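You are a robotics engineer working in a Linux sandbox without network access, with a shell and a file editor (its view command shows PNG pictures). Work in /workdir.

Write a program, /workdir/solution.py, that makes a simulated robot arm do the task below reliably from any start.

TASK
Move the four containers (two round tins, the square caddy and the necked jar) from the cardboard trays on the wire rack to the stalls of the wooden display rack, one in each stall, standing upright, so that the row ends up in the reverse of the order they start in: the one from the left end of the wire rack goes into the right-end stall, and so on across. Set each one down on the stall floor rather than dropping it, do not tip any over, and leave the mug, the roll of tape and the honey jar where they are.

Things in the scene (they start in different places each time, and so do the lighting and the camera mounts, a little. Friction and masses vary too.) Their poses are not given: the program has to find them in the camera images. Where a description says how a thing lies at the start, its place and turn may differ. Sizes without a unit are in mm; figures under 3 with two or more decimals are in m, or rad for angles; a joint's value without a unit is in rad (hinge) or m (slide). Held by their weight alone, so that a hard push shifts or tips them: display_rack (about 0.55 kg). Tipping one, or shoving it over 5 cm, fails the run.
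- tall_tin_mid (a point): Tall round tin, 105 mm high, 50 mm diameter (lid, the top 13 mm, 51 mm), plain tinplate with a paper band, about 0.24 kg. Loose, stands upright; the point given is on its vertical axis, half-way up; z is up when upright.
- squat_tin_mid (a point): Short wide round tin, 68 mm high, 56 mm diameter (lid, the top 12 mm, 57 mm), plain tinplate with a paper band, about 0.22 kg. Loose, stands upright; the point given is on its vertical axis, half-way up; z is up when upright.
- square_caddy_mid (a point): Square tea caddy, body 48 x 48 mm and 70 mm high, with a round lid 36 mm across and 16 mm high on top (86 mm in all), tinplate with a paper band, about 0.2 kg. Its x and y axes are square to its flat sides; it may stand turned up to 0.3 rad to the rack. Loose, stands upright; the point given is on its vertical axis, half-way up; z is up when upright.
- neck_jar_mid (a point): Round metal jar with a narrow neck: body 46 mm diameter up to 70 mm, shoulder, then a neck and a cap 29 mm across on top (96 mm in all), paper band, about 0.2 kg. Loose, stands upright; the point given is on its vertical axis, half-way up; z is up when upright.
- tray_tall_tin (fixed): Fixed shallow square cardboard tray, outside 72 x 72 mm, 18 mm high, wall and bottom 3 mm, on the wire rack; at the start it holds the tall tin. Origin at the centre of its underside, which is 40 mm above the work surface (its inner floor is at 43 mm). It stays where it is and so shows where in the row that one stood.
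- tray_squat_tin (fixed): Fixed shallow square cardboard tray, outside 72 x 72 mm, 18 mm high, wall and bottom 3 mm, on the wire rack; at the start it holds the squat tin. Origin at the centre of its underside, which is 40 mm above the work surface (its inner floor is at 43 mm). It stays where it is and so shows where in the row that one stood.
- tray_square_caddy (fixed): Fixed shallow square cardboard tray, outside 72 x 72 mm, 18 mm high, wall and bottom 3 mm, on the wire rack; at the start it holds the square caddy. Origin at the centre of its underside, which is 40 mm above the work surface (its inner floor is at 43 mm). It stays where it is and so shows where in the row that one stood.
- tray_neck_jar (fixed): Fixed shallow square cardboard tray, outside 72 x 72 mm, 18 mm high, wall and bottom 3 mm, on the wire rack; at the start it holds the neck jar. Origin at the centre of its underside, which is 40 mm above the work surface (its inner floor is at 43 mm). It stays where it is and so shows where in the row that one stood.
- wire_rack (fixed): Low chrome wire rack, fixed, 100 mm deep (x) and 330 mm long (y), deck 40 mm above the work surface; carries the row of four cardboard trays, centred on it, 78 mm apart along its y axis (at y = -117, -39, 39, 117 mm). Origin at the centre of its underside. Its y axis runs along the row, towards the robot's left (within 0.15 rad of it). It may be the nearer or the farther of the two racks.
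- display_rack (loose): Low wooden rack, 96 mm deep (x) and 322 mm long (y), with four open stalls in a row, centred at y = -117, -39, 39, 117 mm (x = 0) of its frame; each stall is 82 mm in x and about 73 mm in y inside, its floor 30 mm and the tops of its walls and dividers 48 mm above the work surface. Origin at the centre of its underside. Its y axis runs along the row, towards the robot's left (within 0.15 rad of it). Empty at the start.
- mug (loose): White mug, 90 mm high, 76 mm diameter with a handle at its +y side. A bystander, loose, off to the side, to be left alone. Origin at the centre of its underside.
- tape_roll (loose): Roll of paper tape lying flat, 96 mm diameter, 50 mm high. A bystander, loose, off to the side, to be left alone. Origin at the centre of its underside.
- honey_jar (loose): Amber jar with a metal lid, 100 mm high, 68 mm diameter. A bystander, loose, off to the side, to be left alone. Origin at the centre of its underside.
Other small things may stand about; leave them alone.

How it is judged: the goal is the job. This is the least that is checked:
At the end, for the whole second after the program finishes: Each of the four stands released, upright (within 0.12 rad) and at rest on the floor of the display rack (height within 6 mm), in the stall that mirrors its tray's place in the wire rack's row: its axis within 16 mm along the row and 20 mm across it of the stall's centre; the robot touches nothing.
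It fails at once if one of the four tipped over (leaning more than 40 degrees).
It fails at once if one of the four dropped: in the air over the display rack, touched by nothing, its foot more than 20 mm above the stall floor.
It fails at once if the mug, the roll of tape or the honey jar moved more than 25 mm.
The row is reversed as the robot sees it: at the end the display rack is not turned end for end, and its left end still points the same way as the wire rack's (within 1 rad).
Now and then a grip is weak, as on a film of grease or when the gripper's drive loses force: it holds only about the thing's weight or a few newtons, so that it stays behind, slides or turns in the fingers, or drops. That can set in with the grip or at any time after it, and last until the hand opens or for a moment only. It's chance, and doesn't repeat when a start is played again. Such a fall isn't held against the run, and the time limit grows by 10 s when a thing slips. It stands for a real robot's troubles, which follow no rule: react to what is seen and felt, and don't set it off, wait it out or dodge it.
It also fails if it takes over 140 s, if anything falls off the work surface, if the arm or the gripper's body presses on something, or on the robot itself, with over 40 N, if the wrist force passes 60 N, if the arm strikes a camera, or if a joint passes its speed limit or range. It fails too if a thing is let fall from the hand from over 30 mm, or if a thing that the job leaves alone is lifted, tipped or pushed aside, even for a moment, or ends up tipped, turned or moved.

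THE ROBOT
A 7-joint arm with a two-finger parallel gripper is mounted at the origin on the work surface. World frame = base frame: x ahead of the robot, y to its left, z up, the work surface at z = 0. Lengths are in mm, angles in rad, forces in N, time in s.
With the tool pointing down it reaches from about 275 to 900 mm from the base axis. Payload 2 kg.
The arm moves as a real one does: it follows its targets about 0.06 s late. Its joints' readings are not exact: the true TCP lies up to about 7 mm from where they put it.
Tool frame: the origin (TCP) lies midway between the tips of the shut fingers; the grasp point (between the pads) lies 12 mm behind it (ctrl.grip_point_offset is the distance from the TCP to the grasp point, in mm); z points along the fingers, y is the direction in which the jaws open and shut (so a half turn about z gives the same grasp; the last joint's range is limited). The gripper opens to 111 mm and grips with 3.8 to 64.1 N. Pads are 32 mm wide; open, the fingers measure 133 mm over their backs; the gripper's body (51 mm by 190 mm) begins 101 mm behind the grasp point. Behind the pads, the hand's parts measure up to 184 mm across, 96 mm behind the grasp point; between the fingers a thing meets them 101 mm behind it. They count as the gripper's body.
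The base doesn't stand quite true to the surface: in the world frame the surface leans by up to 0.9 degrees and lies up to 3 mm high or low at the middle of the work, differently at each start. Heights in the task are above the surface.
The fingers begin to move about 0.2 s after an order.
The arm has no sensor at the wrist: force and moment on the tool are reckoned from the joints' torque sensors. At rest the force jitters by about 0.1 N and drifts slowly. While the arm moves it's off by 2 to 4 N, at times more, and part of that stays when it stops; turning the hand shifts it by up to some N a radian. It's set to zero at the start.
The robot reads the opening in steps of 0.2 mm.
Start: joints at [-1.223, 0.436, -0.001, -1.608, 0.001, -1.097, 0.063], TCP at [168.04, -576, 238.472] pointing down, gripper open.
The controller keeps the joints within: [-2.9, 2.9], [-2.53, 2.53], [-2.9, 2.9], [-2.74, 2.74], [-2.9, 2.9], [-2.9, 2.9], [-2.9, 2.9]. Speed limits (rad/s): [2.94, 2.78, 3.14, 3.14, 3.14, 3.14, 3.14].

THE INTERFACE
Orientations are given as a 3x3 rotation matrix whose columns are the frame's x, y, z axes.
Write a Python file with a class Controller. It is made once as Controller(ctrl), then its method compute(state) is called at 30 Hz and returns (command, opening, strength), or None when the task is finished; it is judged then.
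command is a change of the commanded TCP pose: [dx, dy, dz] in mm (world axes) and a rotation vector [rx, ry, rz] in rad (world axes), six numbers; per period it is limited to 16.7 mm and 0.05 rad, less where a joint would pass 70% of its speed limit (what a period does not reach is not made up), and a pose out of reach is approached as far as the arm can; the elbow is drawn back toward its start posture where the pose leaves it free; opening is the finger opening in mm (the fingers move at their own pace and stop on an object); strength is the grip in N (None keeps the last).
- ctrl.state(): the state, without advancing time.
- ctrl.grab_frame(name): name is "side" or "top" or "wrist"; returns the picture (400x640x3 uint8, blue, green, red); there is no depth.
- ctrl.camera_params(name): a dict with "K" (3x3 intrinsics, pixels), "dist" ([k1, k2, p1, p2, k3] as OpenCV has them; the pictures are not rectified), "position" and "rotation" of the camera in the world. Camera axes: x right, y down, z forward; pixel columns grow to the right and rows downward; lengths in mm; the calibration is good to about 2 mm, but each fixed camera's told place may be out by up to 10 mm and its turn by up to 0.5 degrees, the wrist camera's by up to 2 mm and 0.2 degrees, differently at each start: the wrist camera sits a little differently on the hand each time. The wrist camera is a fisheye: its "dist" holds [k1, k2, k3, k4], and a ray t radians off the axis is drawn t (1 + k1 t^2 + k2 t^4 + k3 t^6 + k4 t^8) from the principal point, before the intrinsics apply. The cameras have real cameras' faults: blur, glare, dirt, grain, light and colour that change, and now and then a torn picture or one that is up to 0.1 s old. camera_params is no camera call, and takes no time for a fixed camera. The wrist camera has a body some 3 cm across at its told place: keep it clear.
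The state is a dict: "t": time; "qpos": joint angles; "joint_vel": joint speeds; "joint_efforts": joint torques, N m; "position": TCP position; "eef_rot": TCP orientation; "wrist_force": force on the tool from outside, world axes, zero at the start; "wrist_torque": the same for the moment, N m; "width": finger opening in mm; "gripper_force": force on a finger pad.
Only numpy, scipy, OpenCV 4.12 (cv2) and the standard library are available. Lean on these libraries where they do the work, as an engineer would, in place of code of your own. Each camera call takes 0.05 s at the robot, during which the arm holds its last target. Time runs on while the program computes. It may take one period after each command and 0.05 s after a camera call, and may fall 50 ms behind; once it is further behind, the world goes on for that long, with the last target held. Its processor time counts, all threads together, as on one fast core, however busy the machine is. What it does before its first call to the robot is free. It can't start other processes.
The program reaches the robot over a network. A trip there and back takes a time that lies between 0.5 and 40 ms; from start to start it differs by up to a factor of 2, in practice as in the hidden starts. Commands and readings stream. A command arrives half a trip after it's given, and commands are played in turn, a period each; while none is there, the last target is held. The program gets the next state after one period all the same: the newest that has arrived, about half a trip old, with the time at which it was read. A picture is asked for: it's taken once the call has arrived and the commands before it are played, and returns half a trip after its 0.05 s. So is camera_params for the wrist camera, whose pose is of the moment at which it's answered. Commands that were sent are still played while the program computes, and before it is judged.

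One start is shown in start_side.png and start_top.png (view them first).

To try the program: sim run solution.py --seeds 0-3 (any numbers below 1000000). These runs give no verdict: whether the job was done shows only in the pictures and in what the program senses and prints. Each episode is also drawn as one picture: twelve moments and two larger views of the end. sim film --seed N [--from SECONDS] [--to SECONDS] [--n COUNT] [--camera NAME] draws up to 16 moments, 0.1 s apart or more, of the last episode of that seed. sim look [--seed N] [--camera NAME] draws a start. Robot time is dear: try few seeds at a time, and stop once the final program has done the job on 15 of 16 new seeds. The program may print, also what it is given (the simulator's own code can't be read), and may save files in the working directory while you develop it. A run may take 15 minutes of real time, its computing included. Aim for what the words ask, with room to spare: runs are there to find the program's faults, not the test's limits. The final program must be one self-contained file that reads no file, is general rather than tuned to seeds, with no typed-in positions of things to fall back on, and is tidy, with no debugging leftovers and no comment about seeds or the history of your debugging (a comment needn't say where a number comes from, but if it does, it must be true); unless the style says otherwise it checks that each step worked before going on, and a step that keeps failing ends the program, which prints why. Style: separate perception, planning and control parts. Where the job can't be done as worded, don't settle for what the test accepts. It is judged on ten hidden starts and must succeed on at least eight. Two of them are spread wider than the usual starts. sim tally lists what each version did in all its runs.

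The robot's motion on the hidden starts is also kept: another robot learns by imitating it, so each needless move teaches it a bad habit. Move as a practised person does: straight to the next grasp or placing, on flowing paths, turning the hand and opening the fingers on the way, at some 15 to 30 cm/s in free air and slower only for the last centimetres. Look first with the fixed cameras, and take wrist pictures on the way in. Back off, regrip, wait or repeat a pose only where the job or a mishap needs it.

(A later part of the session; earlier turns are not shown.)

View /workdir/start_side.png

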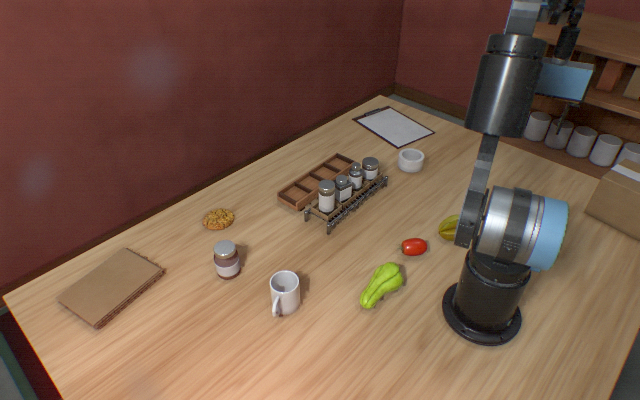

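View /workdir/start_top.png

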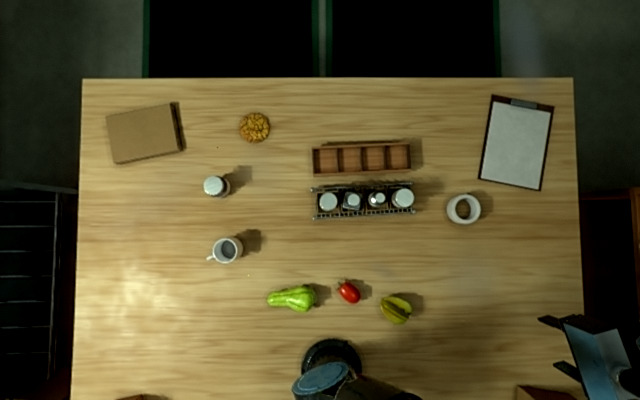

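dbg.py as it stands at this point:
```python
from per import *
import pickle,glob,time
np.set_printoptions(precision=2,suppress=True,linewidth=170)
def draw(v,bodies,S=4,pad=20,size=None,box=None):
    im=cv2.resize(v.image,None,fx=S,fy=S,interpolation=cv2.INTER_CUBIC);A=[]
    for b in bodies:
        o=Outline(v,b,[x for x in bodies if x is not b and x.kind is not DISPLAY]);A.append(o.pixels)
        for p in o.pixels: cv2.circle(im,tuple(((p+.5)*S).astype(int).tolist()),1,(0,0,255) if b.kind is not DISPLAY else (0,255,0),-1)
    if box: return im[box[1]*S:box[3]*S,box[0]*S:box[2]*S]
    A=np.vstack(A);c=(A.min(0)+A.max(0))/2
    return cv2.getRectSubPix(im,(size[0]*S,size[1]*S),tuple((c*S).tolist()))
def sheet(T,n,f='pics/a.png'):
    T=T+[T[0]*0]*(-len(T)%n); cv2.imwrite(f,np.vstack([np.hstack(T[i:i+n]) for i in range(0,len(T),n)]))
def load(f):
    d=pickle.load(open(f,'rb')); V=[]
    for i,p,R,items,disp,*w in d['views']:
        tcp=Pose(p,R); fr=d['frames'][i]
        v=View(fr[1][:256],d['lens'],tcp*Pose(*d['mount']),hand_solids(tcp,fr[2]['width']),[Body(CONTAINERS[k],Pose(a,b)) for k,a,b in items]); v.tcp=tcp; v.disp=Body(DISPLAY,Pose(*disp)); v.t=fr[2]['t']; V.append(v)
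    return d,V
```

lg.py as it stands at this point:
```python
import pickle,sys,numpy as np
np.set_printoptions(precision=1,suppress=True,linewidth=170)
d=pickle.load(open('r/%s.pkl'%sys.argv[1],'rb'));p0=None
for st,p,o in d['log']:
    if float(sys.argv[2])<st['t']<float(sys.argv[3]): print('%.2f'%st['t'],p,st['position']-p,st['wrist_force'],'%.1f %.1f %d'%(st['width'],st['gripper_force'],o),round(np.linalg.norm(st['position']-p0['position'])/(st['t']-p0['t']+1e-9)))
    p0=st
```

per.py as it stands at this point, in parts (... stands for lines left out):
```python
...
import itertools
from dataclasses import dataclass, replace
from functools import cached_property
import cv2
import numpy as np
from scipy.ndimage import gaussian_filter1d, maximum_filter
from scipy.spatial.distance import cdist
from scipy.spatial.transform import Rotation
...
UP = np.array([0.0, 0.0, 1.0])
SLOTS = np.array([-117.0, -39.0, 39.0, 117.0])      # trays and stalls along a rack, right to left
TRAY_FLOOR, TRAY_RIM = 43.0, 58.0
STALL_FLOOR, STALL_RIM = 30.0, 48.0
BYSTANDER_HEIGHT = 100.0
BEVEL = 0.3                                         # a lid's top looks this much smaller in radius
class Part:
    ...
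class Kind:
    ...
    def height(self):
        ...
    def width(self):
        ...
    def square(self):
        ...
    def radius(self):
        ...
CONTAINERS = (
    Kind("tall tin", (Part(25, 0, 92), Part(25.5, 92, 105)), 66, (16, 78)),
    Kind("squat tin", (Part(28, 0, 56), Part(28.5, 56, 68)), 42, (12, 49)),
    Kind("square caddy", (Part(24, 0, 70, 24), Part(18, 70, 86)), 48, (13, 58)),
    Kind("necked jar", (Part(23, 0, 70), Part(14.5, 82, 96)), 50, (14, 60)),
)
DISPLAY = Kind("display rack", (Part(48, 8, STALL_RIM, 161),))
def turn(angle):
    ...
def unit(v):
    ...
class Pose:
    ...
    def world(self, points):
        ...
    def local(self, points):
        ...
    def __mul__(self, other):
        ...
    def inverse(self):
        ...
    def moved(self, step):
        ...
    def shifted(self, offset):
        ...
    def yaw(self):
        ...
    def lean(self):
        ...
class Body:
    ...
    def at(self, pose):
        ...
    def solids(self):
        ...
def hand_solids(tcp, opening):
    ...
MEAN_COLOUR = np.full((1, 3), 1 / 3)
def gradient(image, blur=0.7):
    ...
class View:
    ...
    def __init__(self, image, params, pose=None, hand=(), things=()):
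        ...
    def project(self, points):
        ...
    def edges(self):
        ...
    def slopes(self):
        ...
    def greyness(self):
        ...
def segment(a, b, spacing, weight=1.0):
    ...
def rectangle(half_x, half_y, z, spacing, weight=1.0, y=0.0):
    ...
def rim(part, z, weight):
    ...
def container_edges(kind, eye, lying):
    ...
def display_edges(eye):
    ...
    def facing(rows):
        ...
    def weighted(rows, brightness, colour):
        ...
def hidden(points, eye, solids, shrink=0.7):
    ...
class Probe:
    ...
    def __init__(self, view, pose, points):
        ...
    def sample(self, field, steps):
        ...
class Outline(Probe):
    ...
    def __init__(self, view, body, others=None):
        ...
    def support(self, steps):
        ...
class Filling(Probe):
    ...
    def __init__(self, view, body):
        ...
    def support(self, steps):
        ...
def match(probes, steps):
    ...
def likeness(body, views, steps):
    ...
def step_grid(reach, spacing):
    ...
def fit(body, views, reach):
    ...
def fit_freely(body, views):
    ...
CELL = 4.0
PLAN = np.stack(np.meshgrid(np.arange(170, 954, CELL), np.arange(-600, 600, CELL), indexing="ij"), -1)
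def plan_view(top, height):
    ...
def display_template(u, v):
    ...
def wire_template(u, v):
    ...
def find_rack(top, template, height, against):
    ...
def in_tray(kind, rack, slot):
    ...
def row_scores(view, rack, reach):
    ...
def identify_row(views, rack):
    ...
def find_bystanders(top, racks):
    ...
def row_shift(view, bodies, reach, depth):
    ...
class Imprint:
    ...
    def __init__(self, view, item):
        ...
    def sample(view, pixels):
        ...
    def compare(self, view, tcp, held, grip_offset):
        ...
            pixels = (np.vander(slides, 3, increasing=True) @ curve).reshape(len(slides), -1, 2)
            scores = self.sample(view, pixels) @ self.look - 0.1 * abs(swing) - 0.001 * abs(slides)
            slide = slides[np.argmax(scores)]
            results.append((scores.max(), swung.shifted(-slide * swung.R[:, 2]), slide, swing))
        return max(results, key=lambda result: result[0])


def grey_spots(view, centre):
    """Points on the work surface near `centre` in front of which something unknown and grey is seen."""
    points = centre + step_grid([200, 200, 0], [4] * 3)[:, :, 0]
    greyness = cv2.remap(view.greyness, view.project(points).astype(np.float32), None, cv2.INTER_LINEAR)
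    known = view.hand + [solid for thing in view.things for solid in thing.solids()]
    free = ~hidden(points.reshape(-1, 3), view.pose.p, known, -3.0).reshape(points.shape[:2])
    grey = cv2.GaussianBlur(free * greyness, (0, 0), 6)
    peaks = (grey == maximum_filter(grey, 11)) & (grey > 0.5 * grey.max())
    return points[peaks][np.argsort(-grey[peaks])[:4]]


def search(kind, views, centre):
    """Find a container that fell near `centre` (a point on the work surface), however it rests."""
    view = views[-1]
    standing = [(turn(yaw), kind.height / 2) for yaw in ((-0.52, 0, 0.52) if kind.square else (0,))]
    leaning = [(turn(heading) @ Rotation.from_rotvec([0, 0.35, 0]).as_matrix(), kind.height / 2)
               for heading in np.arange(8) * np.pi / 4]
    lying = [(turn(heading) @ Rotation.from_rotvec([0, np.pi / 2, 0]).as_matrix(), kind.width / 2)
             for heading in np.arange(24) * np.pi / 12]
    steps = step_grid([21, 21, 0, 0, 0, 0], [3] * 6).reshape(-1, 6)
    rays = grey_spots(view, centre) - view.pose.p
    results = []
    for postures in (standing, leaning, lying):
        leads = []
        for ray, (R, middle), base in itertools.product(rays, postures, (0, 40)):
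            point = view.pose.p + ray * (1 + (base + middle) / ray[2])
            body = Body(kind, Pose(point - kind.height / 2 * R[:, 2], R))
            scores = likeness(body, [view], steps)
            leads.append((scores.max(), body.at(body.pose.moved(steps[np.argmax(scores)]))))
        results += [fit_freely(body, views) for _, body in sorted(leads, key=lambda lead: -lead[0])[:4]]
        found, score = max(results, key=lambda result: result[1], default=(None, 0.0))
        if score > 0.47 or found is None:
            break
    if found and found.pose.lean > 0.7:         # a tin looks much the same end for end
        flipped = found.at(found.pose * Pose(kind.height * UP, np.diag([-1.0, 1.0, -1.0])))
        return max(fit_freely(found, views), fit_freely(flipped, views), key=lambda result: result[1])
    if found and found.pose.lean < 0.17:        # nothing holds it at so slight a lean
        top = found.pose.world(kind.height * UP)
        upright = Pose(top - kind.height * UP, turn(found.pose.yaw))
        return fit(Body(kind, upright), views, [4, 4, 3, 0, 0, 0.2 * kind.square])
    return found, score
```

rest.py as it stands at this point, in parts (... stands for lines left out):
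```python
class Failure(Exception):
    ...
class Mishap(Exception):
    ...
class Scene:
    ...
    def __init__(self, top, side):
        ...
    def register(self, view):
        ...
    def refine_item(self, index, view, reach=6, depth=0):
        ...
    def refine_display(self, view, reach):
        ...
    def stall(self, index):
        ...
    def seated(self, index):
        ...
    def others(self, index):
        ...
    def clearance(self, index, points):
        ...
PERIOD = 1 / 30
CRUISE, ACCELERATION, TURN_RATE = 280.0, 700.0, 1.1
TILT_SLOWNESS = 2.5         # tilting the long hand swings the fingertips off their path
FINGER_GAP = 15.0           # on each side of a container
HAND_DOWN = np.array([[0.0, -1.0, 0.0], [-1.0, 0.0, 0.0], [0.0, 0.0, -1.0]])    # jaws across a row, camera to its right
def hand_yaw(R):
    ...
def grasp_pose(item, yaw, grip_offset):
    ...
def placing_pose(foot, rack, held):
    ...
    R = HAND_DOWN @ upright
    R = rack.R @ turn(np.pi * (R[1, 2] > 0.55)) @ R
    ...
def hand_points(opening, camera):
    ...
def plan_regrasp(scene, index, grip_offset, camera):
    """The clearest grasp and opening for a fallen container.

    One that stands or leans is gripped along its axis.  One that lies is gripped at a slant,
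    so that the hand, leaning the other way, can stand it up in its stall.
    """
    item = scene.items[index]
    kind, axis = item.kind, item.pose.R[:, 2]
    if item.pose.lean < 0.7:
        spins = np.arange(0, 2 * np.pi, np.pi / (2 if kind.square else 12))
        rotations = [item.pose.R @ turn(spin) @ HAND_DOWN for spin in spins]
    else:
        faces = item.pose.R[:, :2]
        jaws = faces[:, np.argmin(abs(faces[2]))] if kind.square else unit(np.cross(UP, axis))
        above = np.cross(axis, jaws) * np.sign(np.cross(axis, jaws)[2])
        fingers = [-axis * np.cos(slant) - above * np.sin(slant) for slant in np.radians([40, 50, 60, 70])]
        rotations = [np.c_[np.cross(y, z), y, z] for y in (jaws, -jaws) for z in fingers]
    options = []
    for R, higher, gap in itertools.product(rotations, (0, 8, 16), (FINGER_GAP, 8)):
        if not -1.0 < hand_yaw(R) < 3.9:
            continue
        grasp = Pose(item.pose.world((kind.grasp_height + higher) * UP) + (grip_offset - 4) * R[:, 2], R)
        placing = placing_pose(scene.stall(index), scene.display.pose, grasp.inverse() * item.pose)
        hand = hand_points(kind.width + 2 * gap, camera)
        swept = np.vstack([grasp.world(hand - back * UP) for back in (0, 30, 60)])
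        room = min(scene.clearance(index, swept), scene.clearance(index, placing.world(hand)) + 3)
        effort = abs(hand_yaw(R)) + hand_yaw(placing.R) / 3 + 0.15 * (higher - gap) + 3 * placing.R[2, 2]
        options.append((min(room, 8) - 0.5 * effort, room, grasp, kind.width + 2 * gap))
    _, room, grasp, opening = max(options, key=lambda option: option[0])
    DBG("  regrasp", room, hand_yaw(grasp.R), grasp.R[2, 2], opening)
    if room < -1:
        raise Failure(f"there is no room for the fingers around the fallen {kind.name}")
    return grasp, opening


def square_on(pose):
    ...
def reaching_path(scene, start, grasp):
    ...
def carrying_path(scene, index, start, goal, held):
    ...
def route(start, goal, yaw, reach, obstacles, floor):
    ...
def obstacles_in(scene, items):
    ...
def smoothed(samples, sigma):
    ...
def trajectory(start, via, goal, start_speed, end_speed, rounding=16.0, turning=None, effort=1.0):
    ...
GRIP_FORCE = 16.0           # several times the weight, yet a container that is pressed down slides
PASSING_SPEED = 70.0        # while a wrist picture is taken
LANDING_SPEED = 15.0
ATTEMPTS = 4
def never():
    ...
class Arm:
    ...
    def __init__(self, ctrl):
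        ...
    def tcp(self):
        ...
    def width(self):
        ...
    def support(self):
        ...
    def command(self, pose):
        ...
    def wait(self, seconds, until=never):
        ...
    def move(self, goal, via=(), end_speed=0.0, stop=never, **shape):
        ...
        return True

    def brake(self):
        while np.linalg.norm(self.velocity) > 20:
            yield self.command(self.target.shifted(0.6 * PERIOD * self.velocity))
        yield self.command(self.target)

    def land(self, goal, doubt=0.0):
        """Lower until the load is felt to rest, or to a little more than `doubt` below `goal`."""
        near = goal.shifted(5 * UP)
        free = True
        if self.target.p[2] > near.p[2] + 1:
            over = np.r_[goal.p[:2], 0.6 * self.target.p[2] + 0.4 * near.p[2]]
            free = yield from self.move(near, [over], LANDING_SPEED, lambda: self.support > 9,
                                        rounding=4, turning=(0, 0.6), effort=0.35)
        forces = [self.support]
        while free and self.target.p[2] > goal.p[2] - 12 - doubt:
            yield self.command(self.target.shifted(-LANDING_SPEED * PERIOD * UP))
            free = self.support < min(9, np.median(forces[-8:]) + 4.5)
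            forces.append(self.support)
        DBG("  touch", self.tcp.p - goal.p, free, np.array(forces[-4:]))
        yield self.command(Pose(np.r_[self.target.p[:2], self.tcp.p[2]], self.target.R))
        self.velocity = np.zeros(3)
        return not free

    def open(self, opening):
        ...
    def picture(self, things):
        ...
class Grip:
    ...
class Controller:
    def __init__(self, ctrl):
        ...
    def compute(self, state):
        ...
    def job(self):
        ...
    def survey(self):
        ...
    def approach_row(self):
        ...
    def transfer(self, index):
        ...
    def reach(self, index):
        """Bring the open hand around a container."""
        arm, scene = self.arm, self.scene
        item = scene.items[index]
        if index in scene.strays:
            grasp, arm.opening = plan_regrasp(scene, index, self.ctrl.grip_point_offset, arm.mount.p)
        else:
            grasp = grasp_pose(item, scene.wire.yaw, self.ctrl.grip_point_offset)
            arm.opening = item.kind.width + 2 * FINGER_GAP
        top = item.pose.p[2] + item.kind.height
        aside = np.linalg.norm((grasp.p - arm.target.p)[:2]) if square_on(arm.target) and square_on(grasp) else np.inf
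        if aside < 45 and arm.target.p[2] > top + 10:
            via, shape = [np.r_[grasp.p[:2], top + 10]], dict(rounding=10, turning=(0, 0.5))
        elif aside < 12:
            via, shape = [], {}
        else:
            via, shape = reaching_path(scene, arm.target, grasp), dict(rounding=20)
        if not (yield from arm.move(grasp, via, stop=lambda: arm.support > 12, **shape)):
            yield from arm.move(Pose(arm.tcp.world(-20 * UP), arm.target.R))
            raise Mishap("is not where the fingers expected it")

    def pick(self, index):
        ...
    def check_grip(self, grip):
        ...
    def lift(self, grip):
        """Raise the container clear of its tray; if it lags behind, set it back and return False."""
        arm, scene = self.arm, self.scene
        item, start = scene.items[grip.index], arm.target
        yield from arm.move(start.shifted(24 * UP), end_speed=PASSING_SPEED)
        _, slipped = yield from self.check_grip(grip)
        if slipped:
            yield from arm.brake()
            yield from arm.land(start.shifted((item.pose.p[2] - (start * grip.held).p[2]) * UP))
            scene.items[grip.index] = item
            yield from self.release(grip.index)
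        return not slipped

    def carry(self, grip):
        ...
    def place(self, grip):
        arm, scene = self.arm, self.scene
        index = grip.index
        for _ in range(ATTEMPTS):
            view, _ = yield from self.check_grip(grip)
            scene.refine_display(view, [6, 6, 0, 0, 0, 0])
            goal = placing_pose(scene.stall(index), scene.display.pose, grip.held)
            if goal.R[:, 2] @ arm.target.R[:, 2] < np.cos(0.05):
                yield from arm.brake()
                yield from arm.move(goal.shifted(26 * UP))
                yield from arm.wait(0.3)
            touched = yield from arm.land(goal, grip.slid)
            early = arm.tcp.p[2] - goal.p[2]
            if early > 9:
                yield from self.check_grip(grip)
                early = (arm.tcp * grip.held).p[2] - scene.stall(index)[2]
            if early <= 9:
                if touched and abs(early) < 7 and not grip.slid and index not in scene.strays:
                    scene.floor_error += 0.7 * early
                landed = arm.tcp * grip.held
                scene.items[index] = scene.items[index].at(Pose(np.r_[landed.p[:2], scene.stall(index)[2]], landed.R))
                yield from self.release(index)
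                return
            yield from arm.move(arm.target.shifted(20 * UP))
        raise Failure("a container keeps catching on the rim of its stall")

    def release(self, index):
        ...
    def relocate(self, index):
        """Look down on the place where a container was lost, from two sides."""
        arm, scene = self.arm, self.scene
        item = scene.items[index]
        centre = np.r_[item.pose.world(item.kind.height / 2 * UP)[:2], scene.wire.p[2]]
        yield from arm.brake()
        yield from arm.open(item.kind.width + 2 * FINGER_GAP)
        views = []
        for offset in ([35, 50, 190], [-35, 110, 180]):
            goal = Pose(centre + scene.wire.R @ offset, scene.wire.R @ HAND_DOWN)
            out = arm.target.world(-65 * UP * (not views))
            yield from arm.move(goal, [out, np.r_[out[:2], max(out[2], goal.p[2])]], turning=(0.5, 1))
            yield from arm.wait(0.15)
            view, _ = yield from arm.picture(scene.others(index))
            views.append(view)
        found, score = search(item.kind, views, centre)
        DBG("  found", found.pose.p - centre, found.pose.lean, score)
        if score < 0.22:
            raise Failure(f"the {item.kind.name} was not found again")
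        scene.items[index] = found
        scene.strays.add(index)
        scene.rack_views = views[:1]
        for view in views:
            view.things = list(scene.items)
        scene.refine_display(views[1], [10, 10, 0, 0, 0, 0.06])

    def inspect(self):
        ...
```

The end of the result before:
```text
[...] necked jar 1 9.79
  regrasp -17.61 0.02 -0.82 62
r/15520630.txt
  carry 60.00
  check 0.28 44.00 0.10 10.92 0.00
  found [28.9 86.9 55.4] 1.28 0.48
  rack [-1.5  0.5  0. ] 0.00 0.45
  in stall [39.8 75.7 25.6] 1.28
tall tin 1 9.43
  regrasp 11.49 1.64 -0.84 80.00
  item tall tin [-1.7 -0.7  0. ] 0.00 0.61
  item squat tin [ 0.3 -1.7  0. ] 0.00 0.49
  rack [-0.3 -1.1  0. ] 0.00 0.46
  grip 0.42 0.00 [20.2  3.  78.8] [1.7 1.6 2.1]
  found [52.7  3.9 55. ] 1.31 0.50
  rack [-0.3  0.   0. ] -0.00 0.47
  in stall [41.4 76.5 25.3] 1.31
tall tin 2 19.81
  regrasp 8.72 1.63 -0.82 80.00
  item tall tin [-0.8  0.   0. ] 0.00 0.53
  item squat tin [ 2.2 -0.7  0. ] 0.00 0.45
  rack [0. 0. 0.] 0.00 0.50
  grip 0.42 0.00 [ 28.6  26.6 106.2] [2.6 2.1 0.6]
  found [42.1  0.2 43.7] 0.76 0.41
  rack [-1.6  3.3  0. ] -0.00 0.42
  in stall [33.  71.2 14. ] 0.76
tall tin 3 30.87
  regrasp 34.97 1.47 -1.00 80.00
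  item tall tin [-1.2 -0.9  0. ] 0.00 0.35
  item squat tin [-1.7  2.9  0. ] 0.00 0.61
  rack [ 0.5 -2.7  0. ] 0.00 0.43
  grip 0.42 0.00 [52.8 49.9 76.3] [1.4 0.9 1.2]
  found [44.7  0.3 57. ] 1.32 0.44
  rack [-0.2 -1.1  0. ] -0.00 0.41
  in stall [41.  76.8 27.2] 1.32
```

```bash
cd /workdir; cat > v10.py <<'E'
from dbg import *
import sys
T=[]
for f in sys.argv[1:]:
    f,n=f.split(':');n=int(n)
    d,V=load('r/%s.pkl'%f); V=V[n:n+2]; it=V[0].things[3]
    for v in V: v.things=v.things[:3]
    c=np.r_[it.pose.world(it.kind.height/2*UP)[:2],d['views'][n][5][2]]
    t=time.process_time();b,q=search(it.kind,V,c); print(b.pose.p-c,b.pose.R[:,2],q,time.process_time()-t)
    for v in V: T.append(draw(v,[b],3,box=(210,50,430,250)))
sheet(T,3)
E
python3 v10.py 15448556:3 15474486:3 15520630:4; python3 lg.py 15520630 9.4 15.5 | awk 'NR%5==0'; python3 - <<'E'
import pickle,numpy as np
np.set_printoptions(precision=2,suppress=True)
for st,p,o in pickle.load(open('/workdir/r/15520630.pkl','rb'))['log'][240:440:10]: print(st['t'],st['qpos'],st['eef_rot'][:,2])
E
```

View /workdir/pics/a.png

View /workdir/pics/film_61_13.png

```text
[ -13.   -212.33   36.53] [-0.08  0.41  0.91] 0.371226546838923 2.516121033
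[-47.61  61.86  17.92] [ 0.02 -1.    0.09] 0.29101844776069674 6.132570578999999
[28.93 86.9  55.37] [-0.96 -0.07  0.29] 0.47588881142467077 4.990085783
10.60 [404.5 -56.7 192.5] [ 0.1  0.3 -8.9] [-1.6 -0.8 -0.6] 80.0 0.0 80 27
10.77 [404.5 -56.7 215.1] [ -0.6   0.8 -16.6] [-1.  -0.8 -2.4] 80.0 0.0 80 137
10.93 [404.5 -56.7 225.9] [ 1.2  0.8 -3.8] [-2.3  0.6 -0.6] 80.0 0.0 80 113
11.10 [404.5 -56.7 228.2] [ 0.7 -2.7  0.3] [-0.5 -1.  -2.3] 80.0 0.0 80 13
11.27 [404.5 -56.7 229.6] [ 0.2 -0.3 -0.8] [-0.1 -0.5 -0.5] 80.0 0.0 80 9
11.43 [404.5 -56.7 230.8] [ 0.2 -0.4 -0.6] [ 0.  -0.9 -0.9] 80.0 0.0 80 8
11.60 [404.5 -56.7 230. ] [ 0.3 -0.3  1.2] [ 0.  -0.4 -1.5] 80.0 0.0 80 2
11.77 [404.5 -56.7 228.9] [ 0.2 -0.2  1. ] [ 1.3 -1.6  0.7] 80.0 0.0 80 10
11.93 [404.5 -56.7 227.9] [0.5 0.7 1. ] [1.6 0.5 0.1] 80.0 0.0 80 6
12.10 [404.5 -56.7 226.8] [0.5 0.7 1.1] [ 1.2 -0.5  2.9] 80.0 0.0 80 6
12.27 [404.5 -56.7 225.7] [0.5 0.8 1.2] [1.4 0.7 2.8] 80.0 0.0 80 6
12.43 [404.5 -56.7 224.6] [0.4 0.8 1.3] [2.3 0.8 3.2] 80.0 0.0 80 7
12.60 [404.5 -56.7 223.2] [0.4 0.5 1.7] [1.7 1.6 1.8] 80.0 0.0 80 7
12.77 [404.5 -56.7 221.5] [ 0.1 -0.4  2.2] [ 3.4 -0.7  1.9] 80.0 0.0 80 13
12.93 [404.5 -56.7 215.9] [-2.1 -2.4  5.6] [3.1 2.5 3.4] 80.0 0.0 80 16
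13.10 [404.5 -56.7 194.4] [-0.1  2.9 19.6] [ 3.1 -0.2  3.3] 80.0 0.0 80 105
13.27 [403.5 -57.5 160. ] [-0.9  5.9 35.6] [3.6 0.8 4. ] 80.0 0.0 80 100
13.43 [393.2 -66.6 139. ] [ 9.6 12.  43.8] [4.7 2.9 3.5] 80.0 0.0 80 84
13.60 [377.5 -81.8 129. ] [13.5 15.1 42.7] [3.5 2.3 2.1] 80.0 0.0 80 159
13.77 [381.6 -86.4 107.6] [-1.7  4.3 55.6] [0.7 1.4 2.9] 80.0 0.0 80 92
13.93 [397.  -85.6  82.3] [-9.1  2.9 61.5] [1.2 0.5 3.8] 80.0 0.0 80 154
14.10 [404.4 -85.1  71. ] [-5.   3.4 49.8] [2.9 1.5 3.2] 80.0 0.0 80 138
14.27 [405.  -85.1  70. ] [-3.5  4.8 41. ] [1.2 1.7 2.1] 80.0 0.0 0 22
14.52 [405.  -85.1  70. ] [-0.5  6.5 45.1] [-0.2  1.7 -0.4] 72.0 0.0 0 6
14.68 [405.  -85.1  70. ] [-0.8  5.1 45.2] [0.3 2.3 0.5] 27.3 0.0 0 9
14.85 [405.  -85.1  70. ] [-1.3  5.6 44. ] [1.2 1.5 2. ] 1.1 0.0 0 7
15.02 [405.  -85.1  70. ] [-1.4  5.7 43.7] [1.6 1.7 2.2] 0.4 0.0 0 1
15.18 [405.  -85.1  70. ] [-1.4  5.6 43.7] [1.7 1.6 2.1] 0.4 0.0 80 0
15.35 [405.  -85.1  70. ] [-1.5  5.6 43.7] [1.7 1.6 2. ] 0.4 0.0 80 1
8.85 [-0.06  0.26 -0.08 -2.02  0.03 -0.86  1.47] [-0.  0. -1.]
9.1833 [ 0.03  0.2  -0.08 -2.12  0.02 -0.82  1.54] [ 0.  0. -1.]
10.6 [ 0.03  0.2  -0.09 -2.12  0.02 -0.82  1.54] [-0.  0. -1.]
10.9333 [ 0.04  0.15 -0.09 -2.07  0.02 -0.92  1.55] [ 0.  0. -1.]
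11.2667 [ 0.09  0.12 -0.07 -2.09 -0.09 -0.92  1.45] [ 0.01 -0.08 -1.  ]
11.6 [ 0.15  0.08 -0.06 -2.16 -0.21 -0.85  1.33] [ 0.08 -0.16 -0.98]
11.9333 [ 0.21  0.03 -0.06 -2.26 -0.34 -0.73  1.21] [ 0.18 -0.2  -0.96]
12.2667 [ 0.24 -0.03 -0.09 -2.37 -0.45 -0.57  1.05] [ 0.31 -0.19 -0.93]
12.6 [ 0.25 -0.09 -0.16 -2.47 -0.51 -0.36  0.79] [ 0.43 -0.12 -0.89]
12.9333 [ 0.41 -0.08 -0.43 -2.47 -0.18 -0.19  0.17] [ 0.52 -0.01 -0.85]
13.2667 [ 0.46  0.02 -0.52 -2.44  0.39 -0.14 -0.44] [ 0.53  0.01 -0.85]
13.6 [ 0.04  0.04 -0.28 -2.46  0.97 -0.18 -1.17] [ 0.53  0.01 -0.85]
13.9333 [-0.23  0.13 -0.23 -2.49  1.52 -0.26 -1.9 ] [ 0.53  0.   -0.85]
14.2667 [-0.23  0.27 -0.28 -2.49  1.86 -0.34 -2.28] [ 0.52  0.01 -0.85]
14.6833 [-0.19  0.27 -0.32 -2.48  1.86 -0.35 -2.27] [ 0.53  0.01 -0.85]
15.0167 [-0.15  0.28 -0.36 -2.47  1.86 -0.36 -2.26] [ 0.53  0.01 -0.85]
15.35 [-0.13  0.29 -0.39 -2.47  1.85 -0.37 -2.25] [ 0.53  0.01 -0.85]
15.6833 [-0.1   0.3  -0.41 -2.46  1.85 -0.38 -2.25] [ 0.53  0.01 -0.85]
16.0167 [-0.07  0.22 -0.41 -2.46  1.64 -0.32 -2.01] [ 0.52  0.01 -0.86]
16.35 [ 0.22  0.06 -0.54 -2.44  1.04 -0.24 -1.29] [ 0.52  0.01 -0.85]
```

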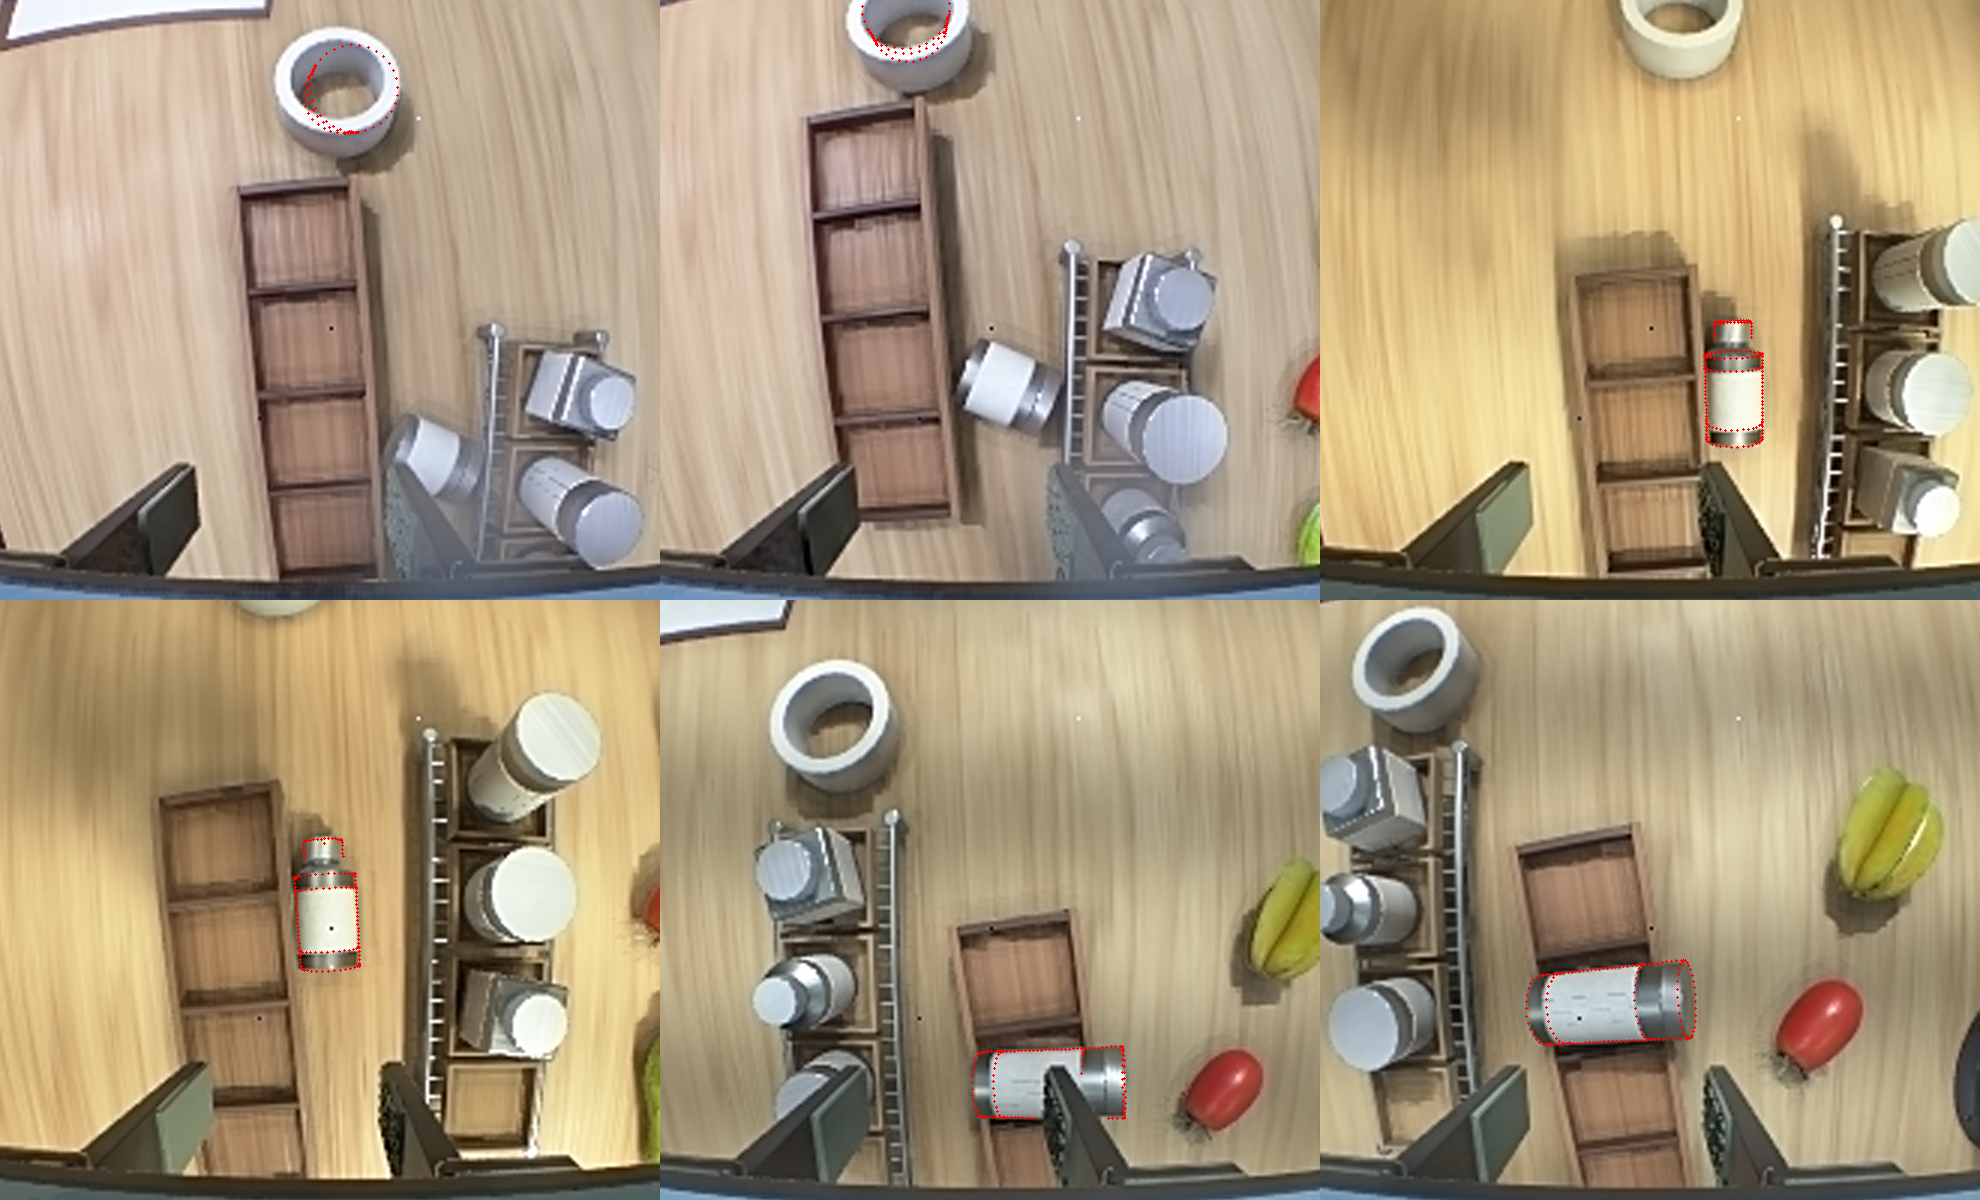

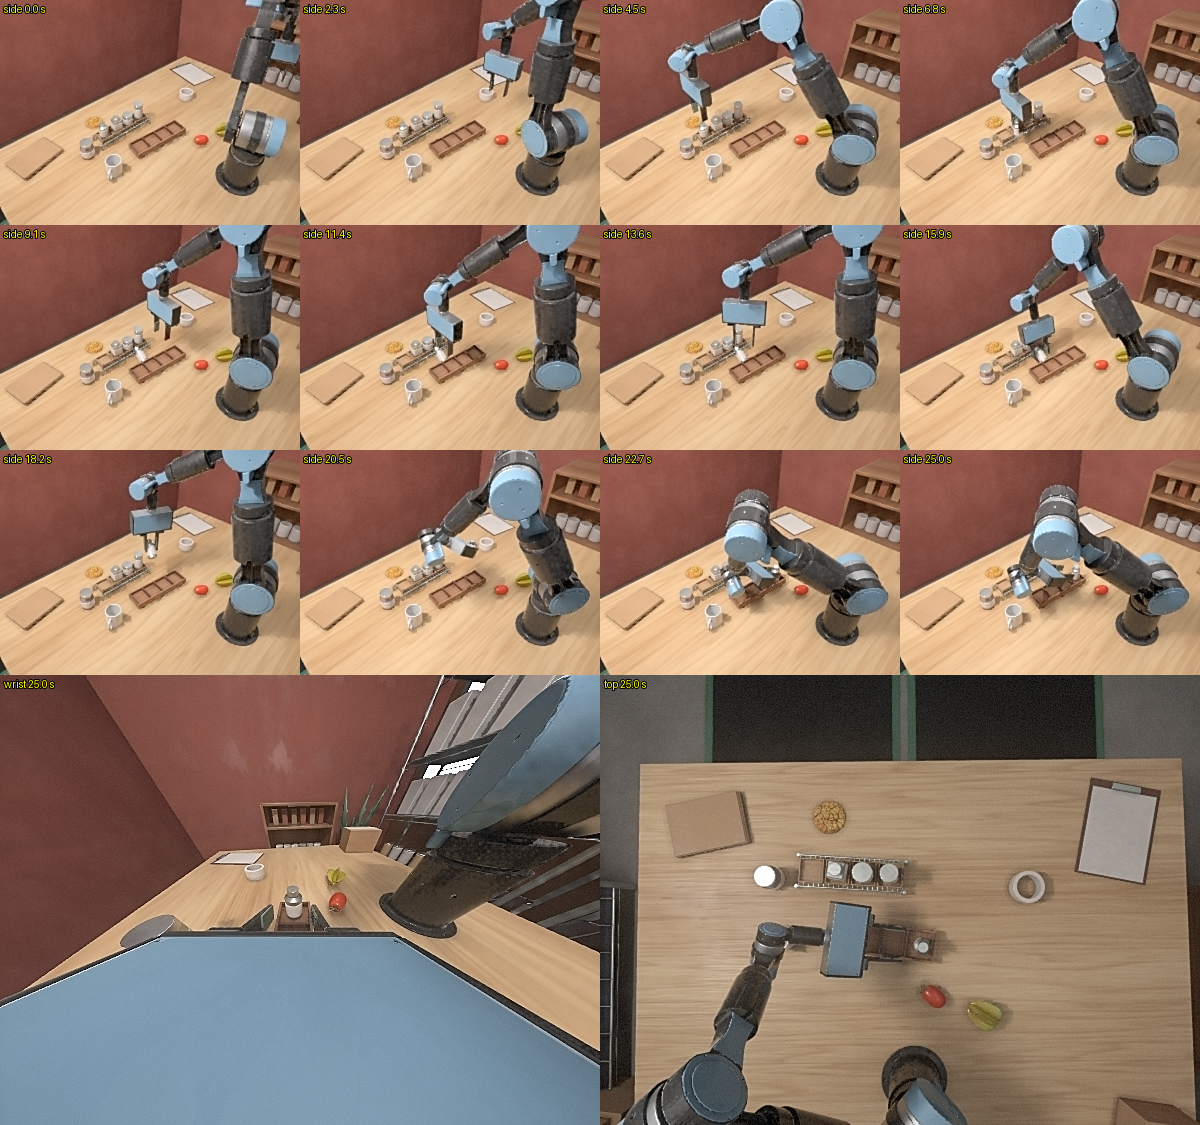

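```bash
cd /workdir; python3 - <<'E'
s=open('per.py').read()
def rep(a,b):
    global s
    assert a in s,a; s=s.replace(a,b)
rep("def search(kind, views, centre):","def search(kind, views, centre, bystanders):")
rep("    rays = grey_spots(view, centre) - view.pose.p\n","    rays = grey_spots(view, centre, bystanders) - view.pose.p\n")
rep("def grey_spots(view, centre):","def grey_spots(view, centre, bystanders):")
rep('''    return points[peaks][np.argsort(-grey[peaks])[:4]]''','''    spots = points[peaks][np.argsort(-grey[peaks])]
    middles = spots + (view.pose.p - spots) * 45 / view.pose.p[2]
    return spots[cdist(middles[:, :2], bystanders[:, :2]).min(1, initial=np.inf) > 20][:3]''')
rep("(grey > 0.5 * grey.max())","(grey > 0.25)")
rep("step_grid([200, 200, 0], [4] * 3)","step_grid([220, 220, 0], [4] * 3)")
open('per.py','w').write(s)
s=open('rest.py').read()
rep("search(item.kind, views, centre)","search(item.kind, views, centre, scene.bystanders)")
rep('''        if not -1.0 < hand_yaw(R) < 3.9:
''','''        outward = R[:2, 2] @ unit(item.pose.p[:2])      # pointing far outward straightens the wrist
        if not -1.0 < hand_yaw(R) < 3.9 or outward > np.linalg.norm(item.pose.p) / 1500:
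''')
rep("[40, 50, 60, 70]","[40, 50, 60, 70, 78]")
rep("    _, room, grasp, opening = max(options, key=lambda option: option[0])\n","    _, room, grasp, opening = max(options, key=lambda option: option[0], default=(0, -np.inf, None, 0))\n")
rep('    DBG("  regrasp", room, hand_yaw(grasp.R), grasp.R[2, 2], opening)\n','    DBG("  regrasp", room, grasp and (hand_yaw(grasp.R), grasp.R[2, 2]), opening)\n')
rep("there is no room for the fingers around the fallen","the hand cannot get around the fallen")
rep('''    def land(self''','''    def settle(self):
        """Come to rest on the target, making up what joint limits took from a large turn."""
        goal = self.target
        for _ in range(ATTEMPTS):
            yield from self.wait(0.3)
            if np.linalg.norm(self.tcp.p - goal.p) < 4:
                return
            self.target = self.tcp
            yield from self.move(goal, effort=0.3)
        raise Failure("the arm cannot reach a pose that it needs")

    def land(self''')
rep('''            if goal.R[:, 2] @ arm.target.R[:, 2] < np.cos(0.05):
                yield from arm.brake()
                yield from arm.move(goal.shifted(26 * UP))
                yield from arm.wait(0.3)
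''','''            if not square_on(goal) or goal.R[:, 2] @ arm.target.R[:, 2] < np.cos(0.05):
                yield from arm.brake()
                yield from arm.move(goal.shifted(26 * UP))
                yield from arm.settle()
''')
rep('''            via, shape = reaching_path(scene, arm.target, grasp), dict(rounding=20)
''','''            via, shape = reaching_path(scene, arm.target, grasp), dict(rounding=20)
            if not square_on(grasp):
                yield from arm.move(Pose(via[-1], grasp.R), via[:-1], **shape)
                yield from arm.settle()
                via, shape = [], dict(effort=0.3)
''')
rep('''        _, slipped = yield from self.check_grip(grip)
        if slipped:
''','''        _, slipped = yield from self.check_grip(grip)
        slipped = slipped or arm.state["gripper_force"] < 0.3 * GRIP_FORCE
        if slipped:
''')
rep("            yield from arm.land(start.shifted((item.pose.p[2] - (start * grip.held).p[2]) * UP))","            yield from arm.land(start.shifted((item.pose.p[2] - (start * grip.held).p[2]) * UP), grip.slid)")
open('rest.py','w').write(s)
E
sed -i 's/search(it.kind,V,c)/search(it.kind,V,c,np.array([c+[-13+a,-215+b,0] for a,b in itertools.product((-30,0,30),repeat=2)]))/' v10.py;  python3 v10.py 15448556:3
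sed -i 's/s.w + 4.0/s.w + EXTRA/' inj.py
mv r/* old/; (cat per.py rest.py rec.py inj.py; echo "WHEN=(-.01,.1);HOLD=1.1;EXTRA=1.5") > devi.py; sim run devi.py --seeds 13-16 | grep -v -e printed -e drawn; for f in r/*.txt; do echo $f; sed -n '/grip/,$p' $f; done
```

```text
[-62.08  89.32 -29.9 ] [ 0.26 -0.2   0.95] 0.4043418333023103 1.781928085
seed 13: ran (14.36 s, 0.27 s of it while the program computed)
  peaks (forces smoothed over 0.04 s; joint_speed as a share of its limit): {'wrist_N': 28.12, 'joint_speed': 0.27}
    inject 0.05 5.9083
    The necked jar slipped in the fingers.
    ok
    saved r/15617450
seed 14: ran (12.97 s, 0.27 s of it while the program computed)
  peaks (forces smoothed over 0.04 s; joint_speed as a share of its limit): {'wrist_N': 27.24, 'joint_speed': 0.25}
    inject 0.01 5.4833
    The necked jar slipped in the fingers.
    ok
    saved r/15625135
seed 15: ran (24.37 s, 0.49 s of it while the program computed)
  peaks (forces smoothed over 0.04 s; joint_speed as a share of its limit): {'wrist_N': 26.23, 'joint_speed': 0.3}
    inject 0.09 5.0917
    The squat tin slipped in the fingers.
    The squat tin was not gripped squarely; looking for it.
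    ok
    saved r/15638481
seed 16: ran (12.47 s, 0.17 s of it while the program computed)
  peaks (forces smoothed over 0.04 s; joint_speed as a share of its limit): {'wrist_N': 20.14, 'joint_speed': 0.26}
    inject 0.03 4.7
    The tall tin slipped in the fingers.
    ok
    saved r/15620078
4 run
r/15617450.txt
  grip 45.36 20.67 [-0.9 -0.4 39.2] [4.  3.9 0.5]
  check 0.67 30.00 0.00 46.83 0.22
  touch [  0.   -0.4 -10.1] False [ 1.8  1.7  2.1 16.2]
  item necked jar [-1.  -0.8  0. ] 0.00 0.51
necked jar 1 7.72
  item necked jar [0. 0. 0.] 0.00 0.46
  item square caddy [-0.4  0.3  0. ] -0.02 0.52
  rack [0. 0. 0.] 0.00 0.60
  grip 45.36 15.98 [-0.6 -0.1 38.5] [ 2.3  1.9 -0.1]
  check 0.77 0.00 0.00 45.36 15.98
  carry 56.00
  check 0.76 2.00 0.00 45.36 15.98
  rack [0. 0. 0.] 0.00 0.60
  touch [ 0.4 -0.2  0.3] False [-0.7 -0.1 -0.1 24.7]
  item necked jar [-0.5  0.   0. ] 0.00 0.53
  in stall [-0.1 -0.3  0. ] 0.00
r/15620078.txt
  grip 49.98 16.25 [ 0.2 -0.5 55.1] [-3.4 -1.9 -3. ]
  check 0.77 22.00 0.00 51.45 0.25
  touch [-0.2 -0.1 -2. ] False [ 2.6  2.3  2.7 18.8]
  item tall tin [-1.5  0.   0. ] 0.00 0.41
tall tin 1 6.53
  item tall tin [-0.3 -0.2  0. ] 0.00 0.41
  item squat tin [-0.3  0.   0. ] 0.00 0.70
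  rack [ 0.  -0.2  0. ] 0.00 0.53
  grip 49.98 16.24 [ 0.1 -0.2 54.3] [-1.7 -1.7 -3.5]
  check 0.73 2.00 0.00 49.77 16.00
  carry 60.00
  check 0.71 2.00 0.00 49.77 16.00
  rack [0. 0. 0.] 0.00 0.53
  touch [ 0.4 -0.3  1.3] False [0.1 0.2 0.1 7.1]
  item tall tin [-0.7  1.1  0. ] 0.00 0.59
  in stall [-0.1  0.7  0. ] 0.00
r/15625135.txt
  grip 45.57 20.21 [-0.4 -0.  39. ] [ 2.   1.5 -2.2]
  check 0.66 22.00 0.00 47.04 0.26
  touch [-0.2 -0.4  8.4] False [27.6]
  item necked jar [-6.7 -1.8  0. ] 0.00 0.53
necked jar 1 6.65
  item necked jar [-0.4  0.3  0. ] 0.00 0.50
  item squat tin [ 0.  -0.3  0. ] 0.00 0.66
  rack [-0.3 -0.3  0. ] 0.00 0.62
  grip 45.36 20.80 [-0.4  0.4 38.5] [ 3.9  1.4 -3.6]
  check 0.81 6.00 0.00 45.36 16.00
  carry 58.00
  check 0.78 0.00 0.00 45.36 16.00
  rack [0. 0. 0.] 0.00 0.61
  touch [0.3 0.2 1.1] False [-1.6 -1.7 -1.8 24.1]
  item necked jar [-0.4  1.   0. ] 0.00 0.53
  in stall [-0.2  1.3  0. ] 0.00
r/15638481.txt
  grip 55.86 16.00 [ 0.2  0.4 31.6] [-2.5  0.7 -2.9]
  check 0.63 6.00 0.00 57.33 2.12
  touch [ 0.6 -0.4  2.1] False [ 3.8  3.4  4.4 27.8]
  item squat tin [ 2.5 -0.3  0. ] 0.00 0.56
squat tin 1 6.92
  item squat tin [-0.2  0.   0. ] 0.00 0.57
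  item necked jar [0. 0. 0.] 0.00 0.49
  rack [ 0.  -0.3  0. ] 0.00 0.51
  grip 55.86 17.05 [-0.6 -0.6 30.5] [-12.9  -0.2   6.4]
  check 0.57 14.00 0.00 55.86 16.00
  touch [ 0.4 -0.4  0.4] False [ 0.9  0.9  3.9 10.7]
  item squat tin [-1.1  2.5  0. ] 0.00 0.43
squat tin 2 9.58
  item squat tin [-0.9 -5.2  0. ] 0.00 0.20
  item necked jar [0. 0. 0.] 0.00 0.49
  rack [0. 0. 0.] 0.00 0.51
  grip 67.62 14.94 [-0.6 -0.3 30.5] [0.9 0.  6.3]
  found [ 5.1 -9.  47.1] 0.23 0.54
  rack [-0.5  0.8  0. ] 0.00 0.51
  in stall [-162.9  352.4   19.8] 0.23
squat tin 3 13.16
  regrasp 12.41 (np.float64(0.0813475948693374), np.float64(-0.9736043707010626)) 86.00
  item squat tin [1.  1.5 0. ] 0.00 0.41
  item necked jar [-0.4  0.9  0. ] 0.00 0.53
  rack [0.4 0.  0. ] 0.00 0.52
  grip 59.43 15.47 [-1.8 -0.9 35.1] [-2.4 -1.5  1.4]
  check 0.75 2.00 0.00 59.22 15.32
  carry 146.00
  check 0.78 0.00 0.00 59.22 15.31
  rack [0. 0. 0.] 0.00 0.51
  touch [ 0.2 -0.5 -1.8] False [ 0.3  0.3  1.1 10.1]
  item squat tin [6.7 1.  0. ] 0.00 0.54
  in stall [7.  0.6 0. ] 0.00
```

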